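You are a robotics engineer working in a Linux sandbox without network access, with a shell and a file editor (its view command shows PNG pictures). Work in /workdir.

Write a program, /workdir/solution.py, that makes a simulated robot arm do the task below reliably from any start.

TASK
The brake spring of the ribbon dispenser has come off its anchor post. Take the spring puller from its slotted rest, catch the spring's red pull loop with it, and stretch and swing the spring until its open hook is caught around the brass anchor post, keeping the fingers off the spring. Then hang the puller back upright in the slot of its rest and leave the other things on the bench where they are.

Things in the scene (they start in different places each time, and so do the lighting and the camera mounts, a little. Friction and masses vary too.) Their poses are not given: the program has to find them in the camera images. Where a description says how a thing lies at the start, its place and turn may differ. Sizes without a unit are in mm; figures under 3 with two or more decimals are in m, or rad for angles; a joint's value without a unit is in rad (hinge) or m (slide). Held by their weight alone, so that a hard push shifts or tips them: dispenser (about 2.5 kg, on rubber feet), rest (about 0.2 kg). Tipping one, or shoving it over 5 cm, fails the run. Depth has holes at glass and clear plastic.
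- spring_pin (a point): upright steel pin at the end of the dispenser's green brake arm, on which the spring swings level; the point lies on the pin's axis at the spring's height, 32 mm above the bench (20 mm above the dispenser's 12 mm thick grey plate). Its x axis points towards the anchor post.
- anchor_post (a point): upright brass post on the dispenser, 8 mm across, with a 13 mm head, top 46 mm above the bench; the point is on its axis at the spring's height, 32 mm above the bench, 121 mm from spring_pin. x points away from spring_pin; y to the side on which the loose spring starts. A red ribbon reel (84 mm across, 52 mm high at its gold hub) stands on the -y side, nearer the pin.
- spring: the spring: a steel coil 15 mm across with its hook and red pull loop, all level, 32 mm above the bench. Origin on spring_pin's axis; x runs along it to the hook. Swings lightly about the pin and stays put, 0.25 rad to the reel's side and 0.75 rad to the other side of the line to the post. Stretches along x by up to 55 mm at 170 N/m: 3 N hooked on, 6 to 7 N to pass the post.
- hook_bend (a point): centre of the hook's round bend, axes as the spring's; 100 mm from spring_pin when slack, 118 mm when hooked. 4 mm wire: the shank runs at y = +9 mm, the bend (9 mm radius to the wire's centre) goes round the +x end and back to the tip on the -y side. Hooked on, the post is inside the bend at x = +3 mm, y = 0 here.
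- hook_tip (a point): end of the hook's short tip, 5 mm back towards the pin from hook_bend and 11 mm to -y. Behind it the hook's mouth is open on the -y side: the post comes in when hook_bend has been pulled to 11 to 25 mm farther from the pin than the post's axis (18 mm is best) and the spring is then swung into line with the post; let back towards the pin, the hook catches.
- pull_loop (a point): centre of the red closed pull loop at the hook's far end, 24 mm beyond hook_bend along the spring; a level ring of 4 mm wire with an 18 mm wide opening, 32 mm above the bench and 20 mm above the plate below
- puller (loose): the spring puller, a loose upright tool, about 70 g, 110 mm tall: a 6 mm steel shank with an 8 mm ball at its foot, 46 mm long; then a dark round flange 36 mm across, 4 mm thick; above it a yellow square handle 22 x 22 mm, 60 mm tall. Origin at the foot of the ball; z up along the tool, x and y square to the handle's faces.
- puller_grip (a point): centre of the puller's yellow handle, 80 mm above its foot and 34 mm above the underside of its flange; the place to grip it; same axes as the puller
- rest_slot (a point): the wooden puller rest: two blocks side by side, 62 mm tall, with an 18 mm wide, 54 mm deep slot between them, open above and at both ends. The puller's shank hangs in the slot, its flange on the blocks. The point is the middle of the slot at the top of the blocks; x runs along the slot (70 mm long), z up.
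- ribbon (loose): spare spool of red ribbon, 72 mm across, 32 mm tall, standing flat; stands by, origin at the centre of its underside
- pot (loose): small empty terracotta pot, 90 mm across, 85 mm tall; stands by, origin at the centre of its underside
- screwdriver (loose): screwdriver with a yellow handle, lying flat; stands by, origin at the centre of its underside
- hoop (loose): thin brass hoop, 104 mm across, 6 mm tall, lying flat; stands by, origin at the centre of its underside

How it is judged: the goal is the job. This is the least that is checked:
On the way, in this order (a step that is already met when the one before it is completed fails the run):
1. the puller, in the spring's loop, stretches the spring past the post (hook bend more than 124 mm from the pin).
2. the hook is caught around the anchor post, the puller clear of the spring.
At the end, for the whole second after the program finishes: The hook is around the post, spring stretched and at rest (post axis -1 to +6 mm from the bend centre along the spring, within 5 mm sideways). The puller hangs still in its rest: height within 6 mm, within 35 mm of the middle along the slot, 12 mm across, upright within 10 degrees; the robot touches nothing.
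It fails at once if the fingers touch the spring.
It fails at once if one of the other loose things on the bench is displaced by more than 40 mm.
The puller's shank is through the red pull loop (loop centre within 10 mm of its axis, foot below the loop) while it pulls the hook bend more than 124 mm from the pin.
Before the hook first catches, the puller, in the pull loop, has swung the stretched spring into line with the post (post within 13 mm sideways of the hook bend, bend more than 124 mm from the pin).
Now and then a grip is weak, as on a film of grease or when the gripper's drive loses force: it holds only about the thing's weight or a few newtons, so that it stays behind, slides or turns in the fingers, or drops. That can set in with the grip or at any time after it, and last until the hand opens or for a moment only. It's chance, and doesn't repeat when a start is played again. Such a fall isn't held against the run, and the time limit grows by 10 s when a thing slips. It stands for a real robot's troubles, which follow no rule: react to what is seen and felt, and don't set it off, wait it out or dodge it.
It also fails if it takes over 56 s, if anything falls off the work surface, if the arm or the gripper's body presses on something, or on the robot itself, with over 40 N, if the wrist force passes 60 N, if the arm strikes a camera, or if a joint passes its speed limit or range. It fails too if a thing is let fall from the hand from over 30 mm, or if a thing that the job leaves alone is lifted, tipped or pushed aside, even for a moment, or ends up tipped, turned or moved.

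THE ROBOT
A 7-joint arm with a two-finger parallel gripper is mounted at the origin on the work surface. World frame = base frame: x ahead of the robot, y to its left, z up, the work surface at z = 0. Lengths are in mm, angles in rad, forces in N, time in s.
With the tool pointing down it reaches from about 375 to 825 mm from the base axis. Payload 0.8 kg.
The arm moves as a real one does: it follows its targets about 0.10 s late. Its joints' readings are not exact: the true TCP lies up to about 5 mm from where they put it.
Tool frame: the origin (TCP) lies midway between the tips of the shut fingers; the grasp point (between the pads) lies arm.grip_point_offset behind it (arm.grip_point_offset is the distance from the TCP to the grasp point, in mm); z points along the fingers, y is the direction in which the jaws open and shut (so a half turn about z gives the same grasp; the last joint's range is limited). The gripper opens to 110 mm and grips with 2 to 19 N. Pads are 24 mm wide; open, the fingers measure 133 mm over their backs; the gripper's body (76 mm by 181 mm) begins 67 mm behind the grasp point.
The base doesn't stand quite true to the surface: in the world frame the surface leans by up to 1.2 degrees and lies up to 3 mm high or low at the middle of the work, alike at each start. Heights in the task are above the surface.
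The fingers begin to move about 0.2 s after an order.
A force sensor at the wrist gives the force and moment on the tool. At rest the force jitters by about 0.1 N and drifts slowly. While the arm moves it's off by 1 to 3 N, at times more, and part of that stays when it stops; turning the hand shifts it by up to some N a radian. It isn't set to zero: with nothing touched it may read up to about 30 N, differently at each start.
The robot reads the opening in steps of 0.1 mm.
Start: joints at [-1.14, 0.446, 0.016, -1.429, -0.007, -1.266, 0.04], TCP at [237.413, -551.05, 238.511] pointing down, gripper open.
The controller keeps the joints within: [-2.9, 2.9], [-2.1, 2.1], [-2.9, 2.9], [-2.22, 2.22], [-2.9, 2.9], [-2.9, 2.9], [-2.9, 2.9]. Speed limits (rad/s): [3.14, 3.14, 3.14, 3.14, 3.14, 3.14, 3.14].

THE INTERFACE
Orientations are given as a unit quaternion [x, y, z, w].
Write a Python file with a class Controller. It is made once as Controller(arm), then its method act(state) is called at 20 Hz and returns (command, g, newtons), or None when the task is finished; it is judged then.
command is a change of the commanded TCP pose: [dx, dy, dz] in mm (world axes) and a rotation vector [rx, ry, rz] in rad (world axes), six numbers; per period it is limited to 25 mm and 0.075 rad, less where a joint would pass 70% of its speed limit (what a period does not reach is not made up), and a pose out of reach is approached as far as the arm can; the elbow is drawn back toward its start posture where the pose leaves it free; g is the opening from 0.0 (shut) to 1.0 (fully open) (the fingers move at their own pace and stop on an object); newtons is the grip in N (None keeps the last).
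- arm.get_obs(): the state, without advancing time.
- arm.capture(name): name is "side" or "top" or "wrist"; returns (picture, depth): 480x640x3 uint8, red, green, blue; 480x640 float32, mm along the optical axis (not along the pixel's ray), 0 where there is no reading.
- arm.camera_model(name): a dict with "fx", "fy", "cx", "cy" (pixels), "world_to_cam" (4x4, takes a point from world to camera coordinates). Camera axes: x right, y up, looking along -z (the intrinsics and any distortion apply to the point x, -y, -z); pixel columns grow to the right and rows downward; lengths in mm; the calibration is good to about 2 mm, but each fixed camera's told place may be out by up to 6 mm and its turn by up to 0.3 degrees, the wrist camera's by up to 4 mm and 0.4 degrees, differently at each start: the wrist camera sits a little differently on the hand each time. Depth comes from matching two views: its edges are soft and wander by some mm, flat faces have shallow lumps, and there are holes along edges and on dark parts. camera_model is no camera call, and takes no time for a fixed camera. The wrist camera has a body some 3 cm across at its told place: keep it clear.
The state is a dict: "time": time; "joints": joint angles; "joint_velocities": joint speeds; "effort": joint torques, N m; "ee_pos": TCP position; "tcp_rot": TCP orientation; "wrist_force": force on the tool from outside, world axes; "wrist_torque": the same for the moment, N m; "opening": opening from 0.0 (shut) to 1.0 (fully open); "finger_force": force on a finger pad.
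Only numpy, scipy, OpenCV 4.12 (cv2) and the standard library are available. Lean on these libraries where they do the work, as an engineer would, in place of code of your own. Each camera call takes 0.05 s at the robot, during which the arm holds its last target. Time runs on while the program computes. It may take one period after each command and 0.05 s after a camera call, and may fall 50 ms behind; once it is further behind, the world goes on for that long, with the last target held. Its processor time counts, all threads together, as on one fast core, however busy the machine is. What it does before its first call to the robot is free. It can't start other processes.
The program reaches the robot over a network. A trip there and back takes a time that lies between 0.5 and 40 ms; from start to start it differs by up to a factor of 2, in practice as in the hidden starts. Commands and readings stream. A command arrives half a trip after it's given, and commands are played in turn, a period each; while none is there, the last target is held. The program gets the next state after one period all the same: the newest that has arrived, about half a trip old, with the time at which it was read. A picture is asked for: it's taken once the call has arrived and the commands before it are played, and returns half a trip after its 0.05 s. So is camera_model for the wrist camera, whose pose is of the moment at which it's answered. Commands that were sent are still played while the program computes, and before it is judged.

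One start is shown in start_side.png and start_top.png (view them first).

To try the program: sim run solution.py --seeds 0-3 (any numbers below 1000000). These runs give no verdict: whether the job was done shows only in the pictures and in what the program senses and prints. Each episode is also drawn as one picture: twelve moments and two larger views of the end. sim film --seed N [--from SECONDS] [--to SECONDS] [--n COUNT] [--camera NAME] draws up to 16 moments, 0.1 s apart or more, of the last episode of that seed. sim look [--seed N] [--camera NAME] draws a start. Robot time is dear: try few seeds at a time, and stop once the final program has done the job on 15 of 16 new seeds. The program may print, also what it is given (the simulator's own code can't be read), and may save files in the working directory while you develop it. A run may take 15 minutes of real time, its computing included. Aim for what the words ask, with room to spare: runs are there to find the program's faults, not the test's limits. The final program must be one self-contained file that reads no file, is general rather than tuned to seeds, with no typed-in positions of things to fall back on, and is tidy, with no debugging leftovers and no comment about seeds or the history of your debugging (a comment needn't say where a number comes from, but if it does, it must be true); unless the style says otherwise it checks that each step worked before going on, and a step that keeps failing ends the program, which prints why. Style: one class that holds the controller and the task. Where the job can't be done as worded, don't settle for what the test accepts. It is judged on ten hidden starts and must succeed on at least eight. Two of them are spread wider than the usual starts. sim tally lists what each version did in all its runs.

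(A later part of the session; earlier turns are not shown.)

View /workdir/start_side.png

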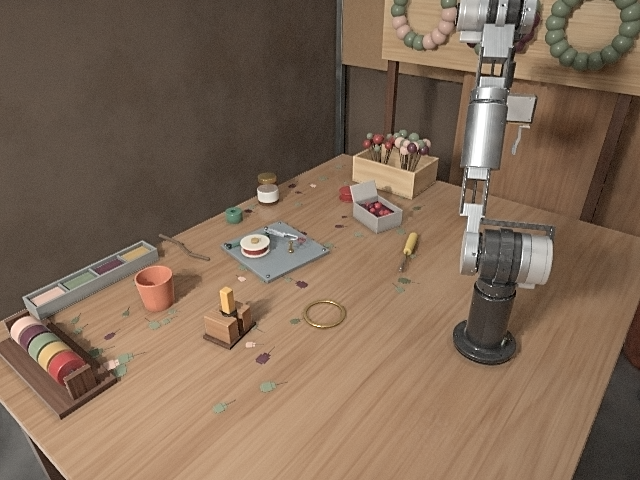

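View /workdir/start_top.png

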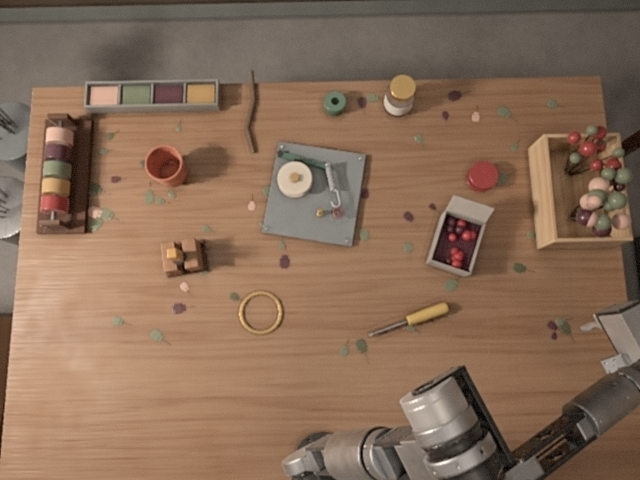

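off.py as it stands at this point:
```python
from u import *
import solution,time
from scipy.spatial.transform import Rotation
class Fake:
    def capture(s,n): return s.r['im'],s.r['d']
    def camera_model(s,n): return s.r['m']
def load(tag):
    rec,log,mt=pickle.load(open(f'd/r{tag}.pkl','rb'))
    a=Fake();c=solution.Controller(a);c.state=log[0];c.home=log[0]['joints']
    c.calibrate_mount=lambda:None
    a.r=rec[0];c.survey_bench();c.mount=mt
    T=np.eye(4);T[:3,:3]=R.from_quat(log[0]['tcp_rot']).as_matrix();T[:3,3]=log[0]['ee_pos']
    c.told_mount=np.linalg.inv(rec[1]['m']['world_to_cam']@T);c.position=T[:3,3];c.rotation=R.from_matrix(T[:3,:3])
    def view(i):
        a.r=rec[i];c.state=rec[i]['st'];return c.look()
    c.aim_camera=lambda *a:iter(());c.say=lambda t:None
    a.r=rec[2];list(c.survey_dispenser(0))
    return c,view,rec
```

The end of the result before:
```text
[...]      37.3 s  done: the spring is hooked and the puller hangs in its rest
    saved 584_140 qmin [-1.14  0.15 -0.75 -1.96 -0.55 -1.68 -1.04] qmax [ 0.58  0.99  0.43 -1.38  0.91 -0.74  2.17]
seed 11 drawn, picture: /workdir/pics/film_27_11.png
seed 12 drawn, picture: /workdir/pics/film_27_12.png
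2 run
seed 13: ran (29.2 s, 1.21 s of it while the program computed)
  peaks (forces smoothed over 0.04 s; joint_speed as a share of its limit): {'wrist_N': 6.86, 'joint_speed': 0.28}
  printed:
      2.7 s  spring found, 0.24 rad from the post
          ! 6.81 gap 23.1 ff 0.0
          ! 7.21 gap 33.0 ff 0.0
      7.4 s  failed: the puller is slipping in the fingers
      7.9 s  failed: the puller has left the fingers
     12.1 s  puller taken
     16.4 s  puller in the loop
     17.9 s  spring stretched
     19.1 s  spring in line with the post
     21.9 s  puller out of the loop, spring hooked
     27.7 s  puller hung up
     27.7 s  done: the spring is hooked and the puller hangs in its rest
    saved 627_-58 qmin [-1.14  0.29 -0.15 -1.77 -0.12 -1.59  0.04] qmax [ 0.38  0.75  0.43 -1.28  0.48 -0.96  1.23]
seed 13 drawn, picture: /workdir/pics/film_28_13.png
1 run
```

```bash
cd /workdir; rm d/r638_20.pkl; cat > t6.py <<'E'
from off import *
for f in sorted(glob.glob('d/r*.pkl')):
    tag=f[3:-4];c,view,rec=load(tag);c.arm.r=rec[0];v=c.look('top');H=c.height(v.points,c.bench);P=v.points
    pl=v.valid&(np.linalg.norm(P[...,:2]-c.plate_centre,axis=-1)<100)&(abs(H-12)<7)
    D=np.linalg.norm(P[...,:2]-c.slot,axis=-1);lv=v.valid&(abs(H-62)<8);h=(D<25)&(H>100)&v.valid
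    hue,sat=v.hsv[...,0],v.hsv[...,1]
    y=h&(hue>13)&(hue<30)&(sat>90)
    w=view(2);Hw=c.height(w.points,c.plate);pw=w.valid&(abs(Hw)<2)
    print(tag,'plate S',np.percentile(sat[pl],[50,90]),'H %.1f'%np.median(H[pl]),'wristS',np.percentile(w.hsv[...,1][pw],[50,90]),'| score',(lv&(D<50)).sum(),(lv&(D>65)&(D<85)).sum(),'handle',h.sum(),y.sum(),np.percentile(hue[h],[10,50,90]),np.percentile(sat[h],[10,50]),'dz %.1f'%(c.height(c.lift(c.post,-12,c.plate),c.bench)), 'dz rest %.1f'%c.height(c.lift(c.slot,0,(c.find_rest(view(3)),c.rest_plane)[1]),c.bench))
E
python3 t6.py; cat solution.py
```

View /workdir/pics/film_27_11.png

```text
518_-12 plate S [18. 29.] H 12.9 wristS [ 6. 10.] | score 648 0 handle 133 128 [14. 15. 16.] [108.2 117. ] dz 1.7 dz rest 2.0
521_38 plate S [18.  32.2] H 12.5 wristS [6. 8.] | score 494 0 handle 105 105 [14. 15. 16.] [118. 129.] dz 1.9 dz rest 3.1
523_-16 plate S [17. 34.] H 12.8 wristS [ 6. 10.] | score 538 0 handle 136 132 [14. 15. 16.] [115.  125.5] dz 11.3 dz rest 13.2
530_-71 plate S [18. 30.] H 13.4 wristS [4. 6.] | score 479 0 handle 91 91 [14. 15. 16.] [112. 121.] dz 2.5 dz rest 2.0
547_35 plate S [22. 36.] H 12.4 wristS [10. 14.] | score 580 0 handle 114 111 [14. 15. 16.] [108. 117.] dz -0.7 dz rest -0.7
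548_99 plate S [22. 33.] H 12.9 wristS [ 8. 11.] | score 534 0 handle 113 112 [15. 16. 16.] [114. 123.] dz 6.5 dz rest 4.8
577_-23 plate S [16. 31.] H 13.2 wristS [3. 6.] | score 540 0 handle 95 95 [15. 16. 16.] [117. 125.] dz 6.9 dz rest 6.2
584_140 plate S [17. 31.] H 12.8 wristS [7. 9.] | score 541 0 handle 115 113 [14. 15. 16.] [105. 123.] dz 4.3 dz rest 5.9
586_-1 plate S [19. 35.] H 12.6 wristS [4. 8.] | score 561 53 handle 97 92 [14. 16. 16.] [109. 119.] dz -0.3 dz rest -1.2
608_11 plate S [21. 37.] H 12.4 wristS [10. 13.] | score 579 50 handle 99 90 [14. 15. 16.] [111.8 122. ] dz 7.7 dz rest 5.7
619_-27 plate S [21. 33.] H 12.8 wristS [6. 9.] | score 579 0 handle 123 123 [14. 15. 16.] [111. 120.] dz -0.7 dz rest -1.8
627_-58 plate S [17. 35.] H 12.2 wristS [ 6. 10.] | score 584 0 handle 115 104 [14. 15. 16.] [110. 120.] dz 2.4 dz rest 1.8
631_54 plate S [14. 33.] H 12.6 wristS [ 8. 12.] | score 526 0 handle 95 95 [15. 16. 16.] [101.8 112. ] dz 4.6 dz rest 2.7
"""Hook the ribbon dispenser's brake spring onto its post with the spring puller.

The top camera finds the dispenser and the puller roughly; all fine measurements come from
the wrist camera. The puller is held with the hand leaning, so that this camera sees its
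foot under the flange, in one picture with the loop and the post, and the errors of the
camera's mount and of the arm cancel. The jaws lie along the spring, so that its pull is
borne by the pads' faces rather than by friction.

Lengths are in mm. Steps are generators that yield one command per period and raise
RuntimeError when their check fails. A puller pose is a pair (Rotation, foot position).
"""
from contextlib import suppress
from itertools import product
from types import SimpleNamespace

import cv2
import numpy as np
from scipy import ndimage
from scipy.optimize import least_squares
from scipy.spatial.distance import cdist
from scipy.spatial.transform import Rotation


class Controller:
    # Robot
    PERIOD = 0.05
    FULL_OPENING = 110.0
    GRIP_FORCE = 19.0
    PAD = np.array([0.0, 0.0, -15.0])  # middle of the pads in the tool frame
    FINGER_FLANK, PAD_END = 11.0, -28.5  # tool x of a finger's side, tool z of its pad's inner end
    LEAN = 0.42                        # of the hand from the puller's axis, camera side down
    WRIST_MIN_REACH = 430.0            # from the base axis, short of the elbow's limit
    APPROACH_OPENING, RETRIEVE_OPENING = 56.0, 38.0
    CONTACT_FORCE = 6.0
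    MAX_FAILURES = 6
    JOINT_LIMITS = np.array([2.9, 2.1, 2.9, 2.22, 2.9, 2.9, 2.9])
    JOINT_AXES = np.array([[0, 0, 1], [0, 1, 0], [0, 0, 1], [0, -1, 0], [0, 0, 1], [0, -1, 0], [0, 0, 1]])
    LINKS = np.array([[0, 64.4, 230.2], [0, 0, 0], [0, -50.4, 468.2], [0, 0, 0],
                      [0, -34.9, 415.7], [0, 0, 0], [0, 0, 289.1]])

    # Puller (heights above its foot) and rest
    FLANGE_BOTTOM, FLANGE_TOP, PULLER_TOP = 46.0, 50.0, 110.0
    HANDLE_WIDTH = 22.0
    GRIP_HEIGHT = 71.0
    REST_TOP = 62.0
    CARRY_HEIGHT, HIGH_CARRY_HEIGHT = 90.0, 140.0  # of the foot above the bench

    # Dispenser (heights above its plate, distances from the pin)
    PLATE_TOP = 12.0
    SPRING_HEIGHT, PIN_TOP, POST_TOP = 20.0, 30.0, 34.0
    VIEW_HEIGHT, HOVER_HEIGHT, PULL_HEIGHT = 48.0, 32.0, 5.0  # of the puller's foot
    POST_DISTANCE = 121.0
    LOOP_SLACK, LOOP_HOOKED, LOOP_PASSING = 124.0, 142.0, 162.0
    LOOP_RADIUS = 11.0                 # to the wire's centre
    LOOP_PLAY = 6.0                    # of the shank from the loop's centre
    PASSING_ANGLE = 0.01               # puts the post midway between the hook's shank and tip
    HOOK_THROAT = 84.0                 # the open stretch of the slack hook, behind its tip
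    ENTRY_ANGLE = 0.14                 # the least at which the foot gets by the post's head
    CLEAR_ANGLE = 0.22                 # the hook slides by the post without touching
    ARM_GIVE = 3.0                     # under the stretched spring's pull

    def __init__(self, arm):
        self.arm = arm
        self.state = None
        self.script = self.run()
        self.position = self.rotation = None  # commanded TCP pose
        self.opening = self.FULL_OPENING      # commanded
        self.mount = self.told_mount = None   # wrist camera to tool, 4x4
        self.side = None                      # of the spring that the camera looks from, +1 or -1
        self.home = self.clutter = None       # start joints; points of the things on the bench
        self.bench = self.plate = None        # planes, as z = a x + b y + c
        self.plate_centre = self.pin = self.post = self.loop = None
        self.slot = self.across_slot = self.rest_plane = self.rest_yaw = None
        self.grip = None                      # puller's pose in the tool frame while held
        self.slipped = False                  # since the fingers last closed
        self.lost_at = None                   # where the puller was last known, while it is lost
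        self.in_loop = self.hooked = self.hung = False

    def act(self, state):
        self.state = state
        command = next(self.script, None)
        if command is None:
            return None
        return command, self.opening / self.FULL_OPENING, self.GRIP_FORCE

    def say(self, text):
        print(f"{self.state['time']:5.1f} s  {text}")

    # ------------------------------------------------------------------ task

    def run(self):
        self.position = np.array(self.state["ee_pos"], float)
        self.rotation = Rotation.from_quat(self.state["tcp_rot"])
        self.home = np.array(self.state["joints"], float)
        for failures in range(self.MAX_FAILURES):
            try:
                if self.slot is None:
                    self.survey_bench()
                if self.pin is None:
                    yield from self.survey_dispenser(failures)
                elif failures:
                    yield from self.recover()
                if not self.hooked:
                    if self.grip is None:
                        yield from self.take_puller()
                    yield from self.view_spring()
                if not self.hooked:
                    yield from self.hook_spring()
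                if not self.hung:
                    yield from self.hang_puller()
                self.say("done: the spring is hooked and the puller hangs in its rest")
                return
            except RuntimeError as error:
                self.say(f"failed: {error}")
        self.say("giving up: too many failed steps")

    def recover(self):
        """After a failed step, get the puller well gripped and free, or else back into its rest."""
        if self.in_loop:
            yield from self.slacken()
            if self.slipped:
                yield from self.renew_grip()
            yield from self.leave_loop()
        if self.lost_at is not None:
            yield from self.retrieve_puller()
        if self.grip is not None and (self.slipped or not self.grip_is_good()):
            yield from self.hang_puller()

    def survey_bench(self):
        """Find the bench, the dispenser's plate and the puller in the top picture."""
        view = self.look("top")
        points = view.points
        reach = np.hypot(points[..., 0], points[..., 1])
        near = view.valid & (reach > 300) & (reach < 880) & (points[..., 0] > 100)
        self.bench = self.fit_plane(points[near & (np.abs(points[..., 2]) < 30)], 4.0)
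        height = self.height(points, self.bench)
        hue, saturation = view.hsv[..., 0], view.hsv[..., 1]

        grey = near & (saturation < 55) & (np.abs(height - self.PLATE_TOP) < 7)
        plates = self.blobs(ndimage.binary_opening(ndimage.binary_closing(grey)), 1500)
        if not plates:
            raise RuntimeError("the dispenser is not seen from above")
        self.plate_centre = np.array(self.rectangle(points[plates[0]][grey[plates[0]]])[0])

        # The handle is the tall yellow thing that has the most of the rest's top round it.
        yellow = near & (hue > 13) & (hue < 30) & (saturation > 90) & (np.abs(height - 120) < 25)
        level = points[near & (np.abs(height - self.REST_TOP) < 8)][:, :2]
        best = 150
        for blob in self.blobs(yellow, 20):
            centre = np.median(points[blob], axis=0)[:2]
            distance = np.linalg.norm(level - centre, axis=1)
            score = np.sum(distance < 50) - np.sum((distance > 65) & (distance < 85))
            if score > best and len(blob[0]) < 400:
                best, self.slot = score, centre
        if self.slot is None:
            raise RuntimeError("the puller is not seen from above")
        self.rest_plane = self.bench
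        away = np.linalg.norm(points[..., :2] - self.slot, axis=-1) > 65
        arm = ndimage.maximum_filter(view.valid & (height > 220), 15)
        self.clutter = self.thin(points[view.valid & away & ~arm & (height > 15)], 12.0)
        self.calibrate_mount()

    def calibrate_mount(self):
        """Take the told camera mount and shift it so that the open fingers are seen where they are."""
        tool = np.eye(4)
        tool[:3, :3] = Rotation.from_quat(self.state["tcp_rot"]).as_matrix()
        tool[:3, 3] = self.state["ee_pos"]
        self.told_mount = np.linalg.inv(self.arm.camera_model("wrist")["world_to_cam"] @ tool)
        self.mount = self.told_mount.copy()
        view = self.look()
        x, y, z = view.tool_points[view.smooth].T
        pads = (np.abs(x) < 6) & (np.abs(z - self.PAD[2]) < 9)
        left, right = y[pads & (y > 0)], y[pads & (y < 0)]
        if min(len(left), len(right)) < 50:
            return
        middle = (np.median(left) + np.median(right)) / 2
        outward = np.abs(y - middle) - self.gap() / 2
        flank = x[(outward > 4) & (outward < 9) & (x > 4) & (np.abs(z + 20) < 8)]
        ledge = z[(outward > -0.5) & (outward < 2.5) & (np.abs(x) < 8) & (np.abs(z - self.PAD_END) < 7)]
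        if min(len(flank), len(ledge)) > 50:
            seen = [np.median(flank) - self.FINGER_FLANK, middle, np.median(ledge) - self.PAD_END]
            self.mount[:3, 3] -= np.clip(seen, -4.5, 4.5)

    def survey_dispenser(self, retries):
        """Find the pin, the post and the loop from above the plate."""
        rotation = self.hand(self.heading(self.plate_centre) - 0.7 + 0.6 * retries, 0.0)
        centre = self.lift(self.plate_centre, self.PLATE_TOP, self.bench)
        yield from self.aim_camera(centre, rotation, 360.0, 0.08)
        view = self.look()
        self.plate = self.find_plate(view, self.plate_centre)
        pairs = [(pin, post) for pin in self.find_heads(view, self.PIN_TOP)
                 for post in self.find_heads(view, self.POST_TOP)
                 if abs(np.linalg.norm(post - pin) - self.POST_DISTANCE) < 4]
        for pin, post in pairs:
            loop = self.find_loop(view, pin, post)
            if loop is not None and abs(np.linalg.norm(loop - pin) - self.LOOP_SLACK) < 5:
                self.post, self.loop = post, loop
                self.pin = post + (pin - post) * self.POST_DISTANCE / np.linalg.norm(pin - post)
                outward = self.wrap(self.heading(pin - (post + loop) / 2) - self.heading(post))
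                self.side = 1 if outward < -0.1 else -1
                self.rest_yaw = self.easy_rest_yaw()
                self.say(f"spring found, {self.polar(loop)[1]:.2f} rad from the post")
                return
        raise RuntimeError("pin, post and loop are not all seen")

    def take_puller(self):
        """Grip the hanging puller's handle and lift it out of the rest."""
        self.opening = self.APPROACH_OPENING
        yield from self.move(*self.rest_viewpoint())
        puller = self.find_hanging_puller(self.look())
        if puller is None:
            self.lose_puller(self.slot)
            raise RuntimeError("the puller is not in its rest")
        turn, foot = puller
        handle = foot + turn.apply([0, 0, self.GRIP_HEIGHT])
        face = (self.heading(turn.apply([1, 0, 0])) - self.easy_rest_yaw()) % (np.pi / 2)
        options = []
        for change in (face, face - np.pi / 2):
            rotation = self.hand(self.easy_rest_yaw() + change, self.LEAN, self.rest_plane)
            grasp = handle - rotation.apply(self.PAD)
            room = min(25.0, self.clearance(self.hand_balls(), grasp, rotation, self.clutter))
            options.append((room, -abs(change), self.easy_rest_yaw() + change, grasp, rotation))
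        *_, self.rest_yaw, grasp, rotation = max(options, key=lambda option: option[:2])
        yield from self.move(grasp + [0, 0, 55], rotation, settle=0)
        yield from self.pick(puller, grasp, [[0, 0, 75]])
        self.check_grip()
        if not self.grip_is_good():
            raise RuntimeError("the handle does not sit square in the fingers")
        self.say("puller taken")

    def pick(self, puller, grasp, lifts):
        """From just above the grasp: go down, shut the fingers, lift and see how it is held."""
        above = self.position
        if (yield from self.move(grasp, speed=160, guarded=True)):
            yield from self.move(above)
            raise RuntimeError("the fingers met something on the way to the handle")
        yield from self.close()
        self.hung, self.lost_at = False, None
        self.grip = (self.rotation.inv() * puller[0], self.rotation.inv().apply(puller[1] - self.position))
        for lift in lifts:
            yield from self.move(grasp + lift, speed=220, settle=0)
        yield from self.wait(5)
        self.measure_grip(self.look(), tolerance=8.0)

    def hook_spring(self):
        """Thread the loop, stretch the spring past the post, swing it in and let it back."""
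        if self.polar(self.loop)[1] < self.ENTRY_ANGLE and self.polar(self.loop)[0] < self.LOOP_SLACK + 6:
            yield from self.nudge_spring()
        yield from self.enter_loop()
        reach = self.LOOP_PASSING + self.LOOP_PLAY + self.ARM_GIVE
        reach, _ = yield from self.steer_loop(reach, max(self.polar(self.loop)[1], self.CLEAR_ANGLE), line_up=False)
        self.say("spring stretched")
        yield from self.steer_loop(reach, self.PASSING_ANGLE, line_up=True)
        self.say("spring in line with the post")
        yield from self.draw(self.LOOP_HOOKED - 1, 0.0)
        yield from self.leave_loop()
        if not self.hooked:
            raise RuntimeError("the hook has not caught the post")
< truncated lines 272-734 >
...+ view.tool[:3, 3]
        axis = view.tool[:3, :3] @ self.grip[0].apply([0, 0, 1])
        shank = (foot + axis * (self.SPRING_HEIGHT - self.height(foot, self.plate)) / axis[2])[:2]
        loop = self.find_loop(view, self.pin, self.post)
        if loop is not None:
            self.loop = loop
        elif self.in_loop:
            self.loop = shank
        return SimpleNamespace(foot=foot, shank=shank, loop_seen=loop is not None)

    def find_plate(self, view, near):
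        points = view.points[::4, ::4][(view.smooth & (view.hsv[..., 1] < 60))[::4, ::4]]
        points = points[np.linalg.norm(points[:, :2] - near, axis=1) < 110]
        return self.fit_plane(points[np.abs(self.height(points, self.bench) - self.PLATE_TOP) < 25], 1.2)

    def find_heads(self, view, top):
        """Centres of the small round heads whose tops are this high above the plate."""
        height = self.height(view.points, self.plate)
        mask = (view.valid & (height > top - 2) & (height < top + 3)).astype(np.uint8)
        mask = cv2.morphologyEx(mask, cv2.MORPH_OPEN, np.ones((5, 5), np.uint8))
        heads = []
        for blob in self.blobs(mask, 60):
            spots = self.project(view, blob, top, self.plate)
            centre = spots.mean(axis=0)
            radius = np.sqrt(2 * np.mean(np.sum((spots - centre) ** 2, axis=1)))
            if 4 < radius < 8 and abs(np.median(height[blob]) - top) < 1.5:
                heads.append(centre + (top - self.SPRING_HEIGHT) * self.plate[:2])
        return heads

    def find_loop(self, view, pin, post):
        """Centre of the red ring, sought at the spring's height and within its swing; or None."""
        red, green, blue = np.moveaxis(view.picture.astype(np.int16), -1, 0)
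        height = self.height(view.points, self.plate)
        mask = (red > 1.4 * green) & (red - green > 15) & (green - blue < 0.3 * (red - green))
        mask &= ~view.valid | ((height > -3) & (height < self.SPRING_HEIGHT + 8))
        spots = self.project(view, np.nonzero(mask), self.SPRING_HEIGHT, self.plate) - pin
        edges = np.arange(-200.0, 201.0)
        filled = np.histogram2d(spots[:, 0], spots[:, 1], [edges, edges])[0] > 0
        off_wire = np.abs(np.hypot(*np.mgrid[-18:19, -18:19]) - self.LOOP_RADIUS)
        ring = (off_wire <= 2) - 1.0 * ((off_wire > 3.5) & (off_wire < 7))
        score = cv2.filter2D(filled.astype(np.float32), -1, ring, borderType=cv2.BORDER_CONSTANT)
        cells = np.array(np.meshgrid(edges[:-1] + 0.5, edges[:-1] + 0.5, indexing="ij"))
        distance, angle = np.hypot(*cells), self.wrap(self.heading(cells) - self.heading(post - pin))
        score[(distance < self.LOOP_SLACK - 8) | (distance > self.LOOP_SLACK + 60) | (np.abs(angle - 0.25) > 0.56)] = 0
        if score.max() < 70:
            return None
        centre = cells.reshape(2, -1)[:, score.argmax()]
        wire = spots[np.abs(np.linalg.norm(spots - centre, axis=1) - self.LOOP_RADIUS) < 4]
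        return pin + least_squares(lambda c: np.linalg.norm(wire - c, axis=1) - self.LOOP_RADIUS, centre).x

    def find_rest(self, view):
        """Update the bench plane at the rest and the middle and direction of its slot."""
        points = view.points[::2, ::2][view.smooth[::2, ::2]]
        distance = np.linalg.norm(points[:, :2] - self.slot, axis=1)
        low = np.abs(self.height(points, self.rest_plane)) < 25
        self.rest_plane = self.fit_plane(points[low & (distance < 150)], 1.2)
        height = self.height(view.points, self.rest_plane)
        mask = view.smooth & (np.abs(height - self.REST_TOP) < 1.5)
        mask &= np.linalg.norm(view.points[..., :2] - self.slot, axis=-1) < 75
        blocks = self.blobs(ndimage.binary_opening(mask, iterations=2), 400)
        if not blocks:
            raise RuntimeError("the rest is not seen")
        tops = np.concatenate([view.points[block] for block in blocks])
        centre, size, degrees = self.rectangle(tops)
        if not 60 < min(size) < max(size) < 90:
            raise RuntimeError("the rest is not seen whole")
        self.slot = np.array(centre)
        offsets = tops[:, :2] - self.slot
        sides = [np.array([np.cos(angle), np.sin(angle)]) for angle in np.radians([degrees, degrees + 90])]
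        self.across_slot = min(sides, key=lambda side: np.sum(np.abs(offsets @ side) < 6))

    def find_hanging_puller(self, view):
        """The puller's pose if it hangs upright in the slot, else None."""
        self.find_rest(view)
        points = view.points[view.smooth]
        points = points[np.linalg.norm(points[:, :2] - self.slot, axis=1) < 55]
        height = self.height(points, self.rest_plane)
        hanging = self.REST_TOP - self.FLANGE_BOTTOM
        top = points[np.abs(height - hanging - self.PULLER_TOP) < 2]
        if len(top) < 200:
            return None
        centre = np.append(self.rectangle(top)[0], np.median(top[:, 2]))
        foot = centre - self.PULLER_TOP * self.normal(self.rest_plane)
        guesses = np.array(list(product(np.arange(0, np.pi / 2, 0.1), (-2, 0, 2), (-2, 0, 2), [0])))
        turns = Rotation.from_euler("z", guesses[:, :1])
        body = points[(height > self.REST_TOP + 2) & (height < hanging + self.PULLER_TOP + 3)]
        puller, share = self.fit_puller(body, view.origin, turns, foot + guesses[:, 1:])
        if share < 0.85:
            return None
        in_slot = abs((puller[1][:2] - self.slot) @ self.across_slot) < 9
        return puller if in_slot and puller[0].apply([0, 0, 1])[2] > np.cos(0.12) else None

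    def find_fallen_puller(self, view):
        """The pose of a puller lying or leaning anywhere in the picture, or None."""
        height = self.height(view.points, self.plate) + self.PLATE_TOP
        hue, saturation = view.hsv[..., 0], view.hsv[..., 1]
        on_plate = (np.abs(height - self.PLATE_TOP) < 3) & (saturation < 60)
        raised = view.smooth & (height > 6) & ~on_plate & self.past_fingers(view)
        yellow = raised & (hue > 13) & (hue < 30) & (saturation > 95)
        dark = view.hsv[..., 2] < 85
        for blob in self.blobs(ndimage.binary_opening(yellow, iterations=2), 350):
            handle = view.points[blob]
            middle = handle.mean(axis=0)
            axis = np.linalg.eigh(np.cov(handle.T))[1][:, 2]
            if not 35 < np.ptp(handle @ axis) < 75 or np.median(hue[blob]) > 21:
                continue
            facing = view.origin - middle
            facing -= axis * (facing @ axis)
            middle = middle - facing / np.linalg.norm(facing) * self.HANDLE_WIDTH / 2
            rolls = Rotation.from_euler("z", np.arange(0, np.pi / 2, 0.2)[:, None])
            turns = Rotation.concatenate([Rotation.align_vectors([end * axis], [[0, 0, 1]])[0] * rolls
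                                          for end in (1, -1)])
            around = raised & (np.linalg.norm(view.points - middle, axis=-1) < 85)
            puller, _ = self.fit_puller(view.points[around], view.origin, turns, middle - turns.apply([0, 0, 80]))
            if puller is None:
                continue
            turn, foot = puller
            local = turn.inv().apply(view.points[around] - foot)
            flange = dark[around] & (np.abs(self.puller_distance(local)) < 3) & (np.hypot(*local[:, :2].T) > 13)
            fits = np.abs(self.puller_distance(turn.inv().apply(handle - foot))) < 1.5
            if fits.mean() > 0.85 and flange.sum() > 10:
                return turn, foot
        return None

    def measure_grip(self, view, tolerance=3.0):
        """Fit the puller between the fingers, allowing for its having slid or turned."""
        points = view.tool_points[view.smooth & (self.height(view.points, self.plate) > 3)]
        x, y, z = points.T
        finger = (np.abs(y) > self.gap() / 2 - 2) & ((x < 14) | (z < -30)) & (z < 3)
        length = np.linalg.norm(self.grip[1] - self.PAD) + 8
        near = (np.linalg.norm(points - self.PAD, axis=1) < length) & (np.abs(y) < 20) & (z > -60)
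        points = points[near & ~finger]
        leans, heights = self.grip_lean() + np.arange(-0.6, 0.61, 0.1), np.arange(62.0, 112.0, 4.0)
        usual = product([0], leans, [0], heights, [0])
        anyhow = product((-0.5, 0, 0.5), leans[::2], (0, 0.5, -0.5), heights[::2], (-16, -8, 0, 8, 16))
        grip, share = None, 0.5
        for guesses in (usual, anyhow):
            pry, lean, roll, height, offset = np.array(list(guesses)).T
            turns = Rotation.from_euler("XYZ", np.column_stack([pry, np.pi + lean, roll]))
            feet = self.PAD + np.outer(offset, [1, 0, 0]) - turns.apply(np.outer(height, [0, 0, 1]))
            turns, feet = Rotation.concatenate([turns, self.grip[0]]), np.vstack([feet, self.grip[1]])
            fit = self.fit_puller(points, self.mount[:3, 3], turns, feet)
            if fit[1] > share:
                grip, share = fit
            if share > 0.7:
                break
        if grip is None:
            raise RuntimeError("the puller is not seen between the fingers")
        if np.linalg.norm(grip[1] - self.grip[1]) > tolerance:
            self.slipped = True
        self.grip = grip

    def fit_puller(self, points, camera, turns, feet):
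        """Refine the best of some guessed poses; return it with the share of points it explains."""
        if len(points) < 100:
            return None, 0.0
        points = self.thin(points, 1.5)
        points = points[::max(1, len(points) // 700)]
        sight = camera - points
        before = points + 5 * sight / np.linalg.norm(sight, axis=1, keepdims=True)

        def misses(turn, foot, every):
            """Distances from the surface, capped; a face turned from the camera explains nothing."""
            distance, free = (self.puller_distance((p[::every] - foot[..., None, :]) @ turn.as_matrix())
                              for p in (points, before))
            return np.where(free < -1, 4, np.minimum(np.abs(distance), 4))

        best = (None, 0.0)
        for index in misses(turns, feet, 6).sum(axis=1).argsort()[:4]:
            turn, foot = turns[index], feet[index]
            for gate in (6.0, 2.0):
                turn, foot = self.refine_puller(points, turn, foot, gate)
            share = np.mean(misses(turn, foot, 1) < 1.5)
            if share > best[1]:
                best = ((turn, foot), share)
            if share > 0.7:
                break
        return best

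    def refine_puller(self, points, turn, foot, gate):
        """Least-squares pose from the points within a distance of the guessed surface."""
        pivot, lever = np.array([0, 0, self.GRIP_HEIGHT]), np.array([40.0, 40.0, 10.0])
        local = turn.inv().apply(points - foot)
        local = local[np.abs(self.puller_distance(local)) < gate] - pivot

        def misfit(change):
            moved = (local - change[3:]) @ Rotation.from_rotvec(change[:3] / lever).as_matrix()
            return np.concatenate([self.puller_distance(moved + pivot), 0.3 * change])

        change = least_squares(misfit, np.zeros(6), loss="soft_l1", f_scale=0.6, x_scale=4.0, max_nfev=8).x
        refined = turn * Rotation.from_rotvec(change[:3] / lever)
        return refined, foot + turn.apply(pivot + change[3:]) - refined.apply(pivot)

    def puller_distance(self, points):
        """Signed distance from the puller's surface, for points in its own frame."""
        def solid(*excess):
            excess = np.stack(excess)
            return np.linalg.norm(np.maximum(excess, 0), axis=0) + np.minimum(excess.max(axis=0), 0)

        def outside(low, high):
            return np.maximum(low - z, z - high)

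        x, y, z = np.moveaxis(points, -1, 0)
        radius, half, rounding = np.hypot(x, y), self.HANDLE_WIDTH / 2, 2.0
        ball = np.hypot(radius, z - 4) - 4
        shank = solid(radius - 3, outside(4, self.FLANGE_TOP))
        flange = solid(radius - 18, outside(self.FLANGE_BOTTOM, self.FLANGE_TOP))
        handle = solid(np.abs(x) - half + rounding, np.abs(y) - half + rounding,
                       outside(self.FLANGE_BOTTOM, self.PULLER_TOP) + rounding) - rounding
        return np.minimum.reduce([ball, shank, flange, handle])

    # -------------------------------------------------------------- geometry

    def polar(self, spot):
        """Distance from the pin, and angle from the line to the post."""
        offset = spot - self.pin
        return np.linalg.norm(offset), self.wrap(self.heading(offset) - self.heading(self.post - self.pin))

    def cartesian(self, distance, angle):
        angle = angle + self.heading(self.post - self.pin)
        return self.pin + distance * np.array([np.cos(angle), np.sin(angle)])

    def project(self, view, pixels, height, plane):
        """Where the pixels' rays cross a level above a plane."""
        rays = view.rays[pixels]
        along = (height - self.height(view.origin, plane)) / (rays[:, 2] - rays[:, :2] @ plane[:2])
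        return view.origin[:2] + rays[:, :2] * along[:, None]

    @staticmethod
    def fit_plane(points, tolerance):
        """The nearly level plane on which most of the points lie."""
        if len(points) < 200:
            raise RuntimeError("too little of a level surface is seen")
        points = points[::max(1, len(points) // 3000)].astype(float)
        terms = np.column_stack([points[:, :2], np.ones(len(points))])
        error = points[:, 2] - np.median(points[:, 2])
        for factor in (4, 3, 2, 1, 1):
            keep = np.abs(error) <= factor * tolerance
            plane = np.linalg.lstsq(terms[keep], points[keep, 2], rcond=None)[0]
            error = points[:, 2] - terms @ plane
        return plane

    @staticmethod
    def thin(points, spacing):
        """One point from each cell of a grid."""
        cells = np.round(points / spacing).astype(np.int64) @ [1, 1 << 12, 1 << 24]
        return points[np.unique(cells, return_index=True)[1]].astype(float)

    @staticmethod
    def height(points, plane):
        return points[..., 2] - points[..., 0] * plane[0] - points[..., 1] * plane[1] - plane[2]

    @staticmethod
    def lift(spot, height, plane):
        """The point at a height above a plane."""
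        return np.append(spot, spot @ plane[:2] + plane[2] + height)

    @staticmethod
    def normal(plane):
        return np.array([-plane[0], -plane[1], 1.0])

    @staticmethod
    def blobs(mask, least):
        """Pixel indices of a mask's connected parts of at least a given size, largest first."""
        labels, _ = ndimage.label(mask)
        parts = ndimage.value_indices(labels, ignore_value=0).values()
        return sorted((part for part in parts if len(part[0]) >= least), key=lambda part: -len(part[0]))

    @staticmethod
    def rectangle(points):
        return cv2.minAreaRect(np.ascontiguousarray(points[:, :2], np.float32))

    @staticmethod
    def heading(vector):
        return np.arctan2(vector[1], vector[0])

    @staticmethod
    def wrap(angle):
        return (angle + np.pi) % (2 * np.pi) - np.pi
```

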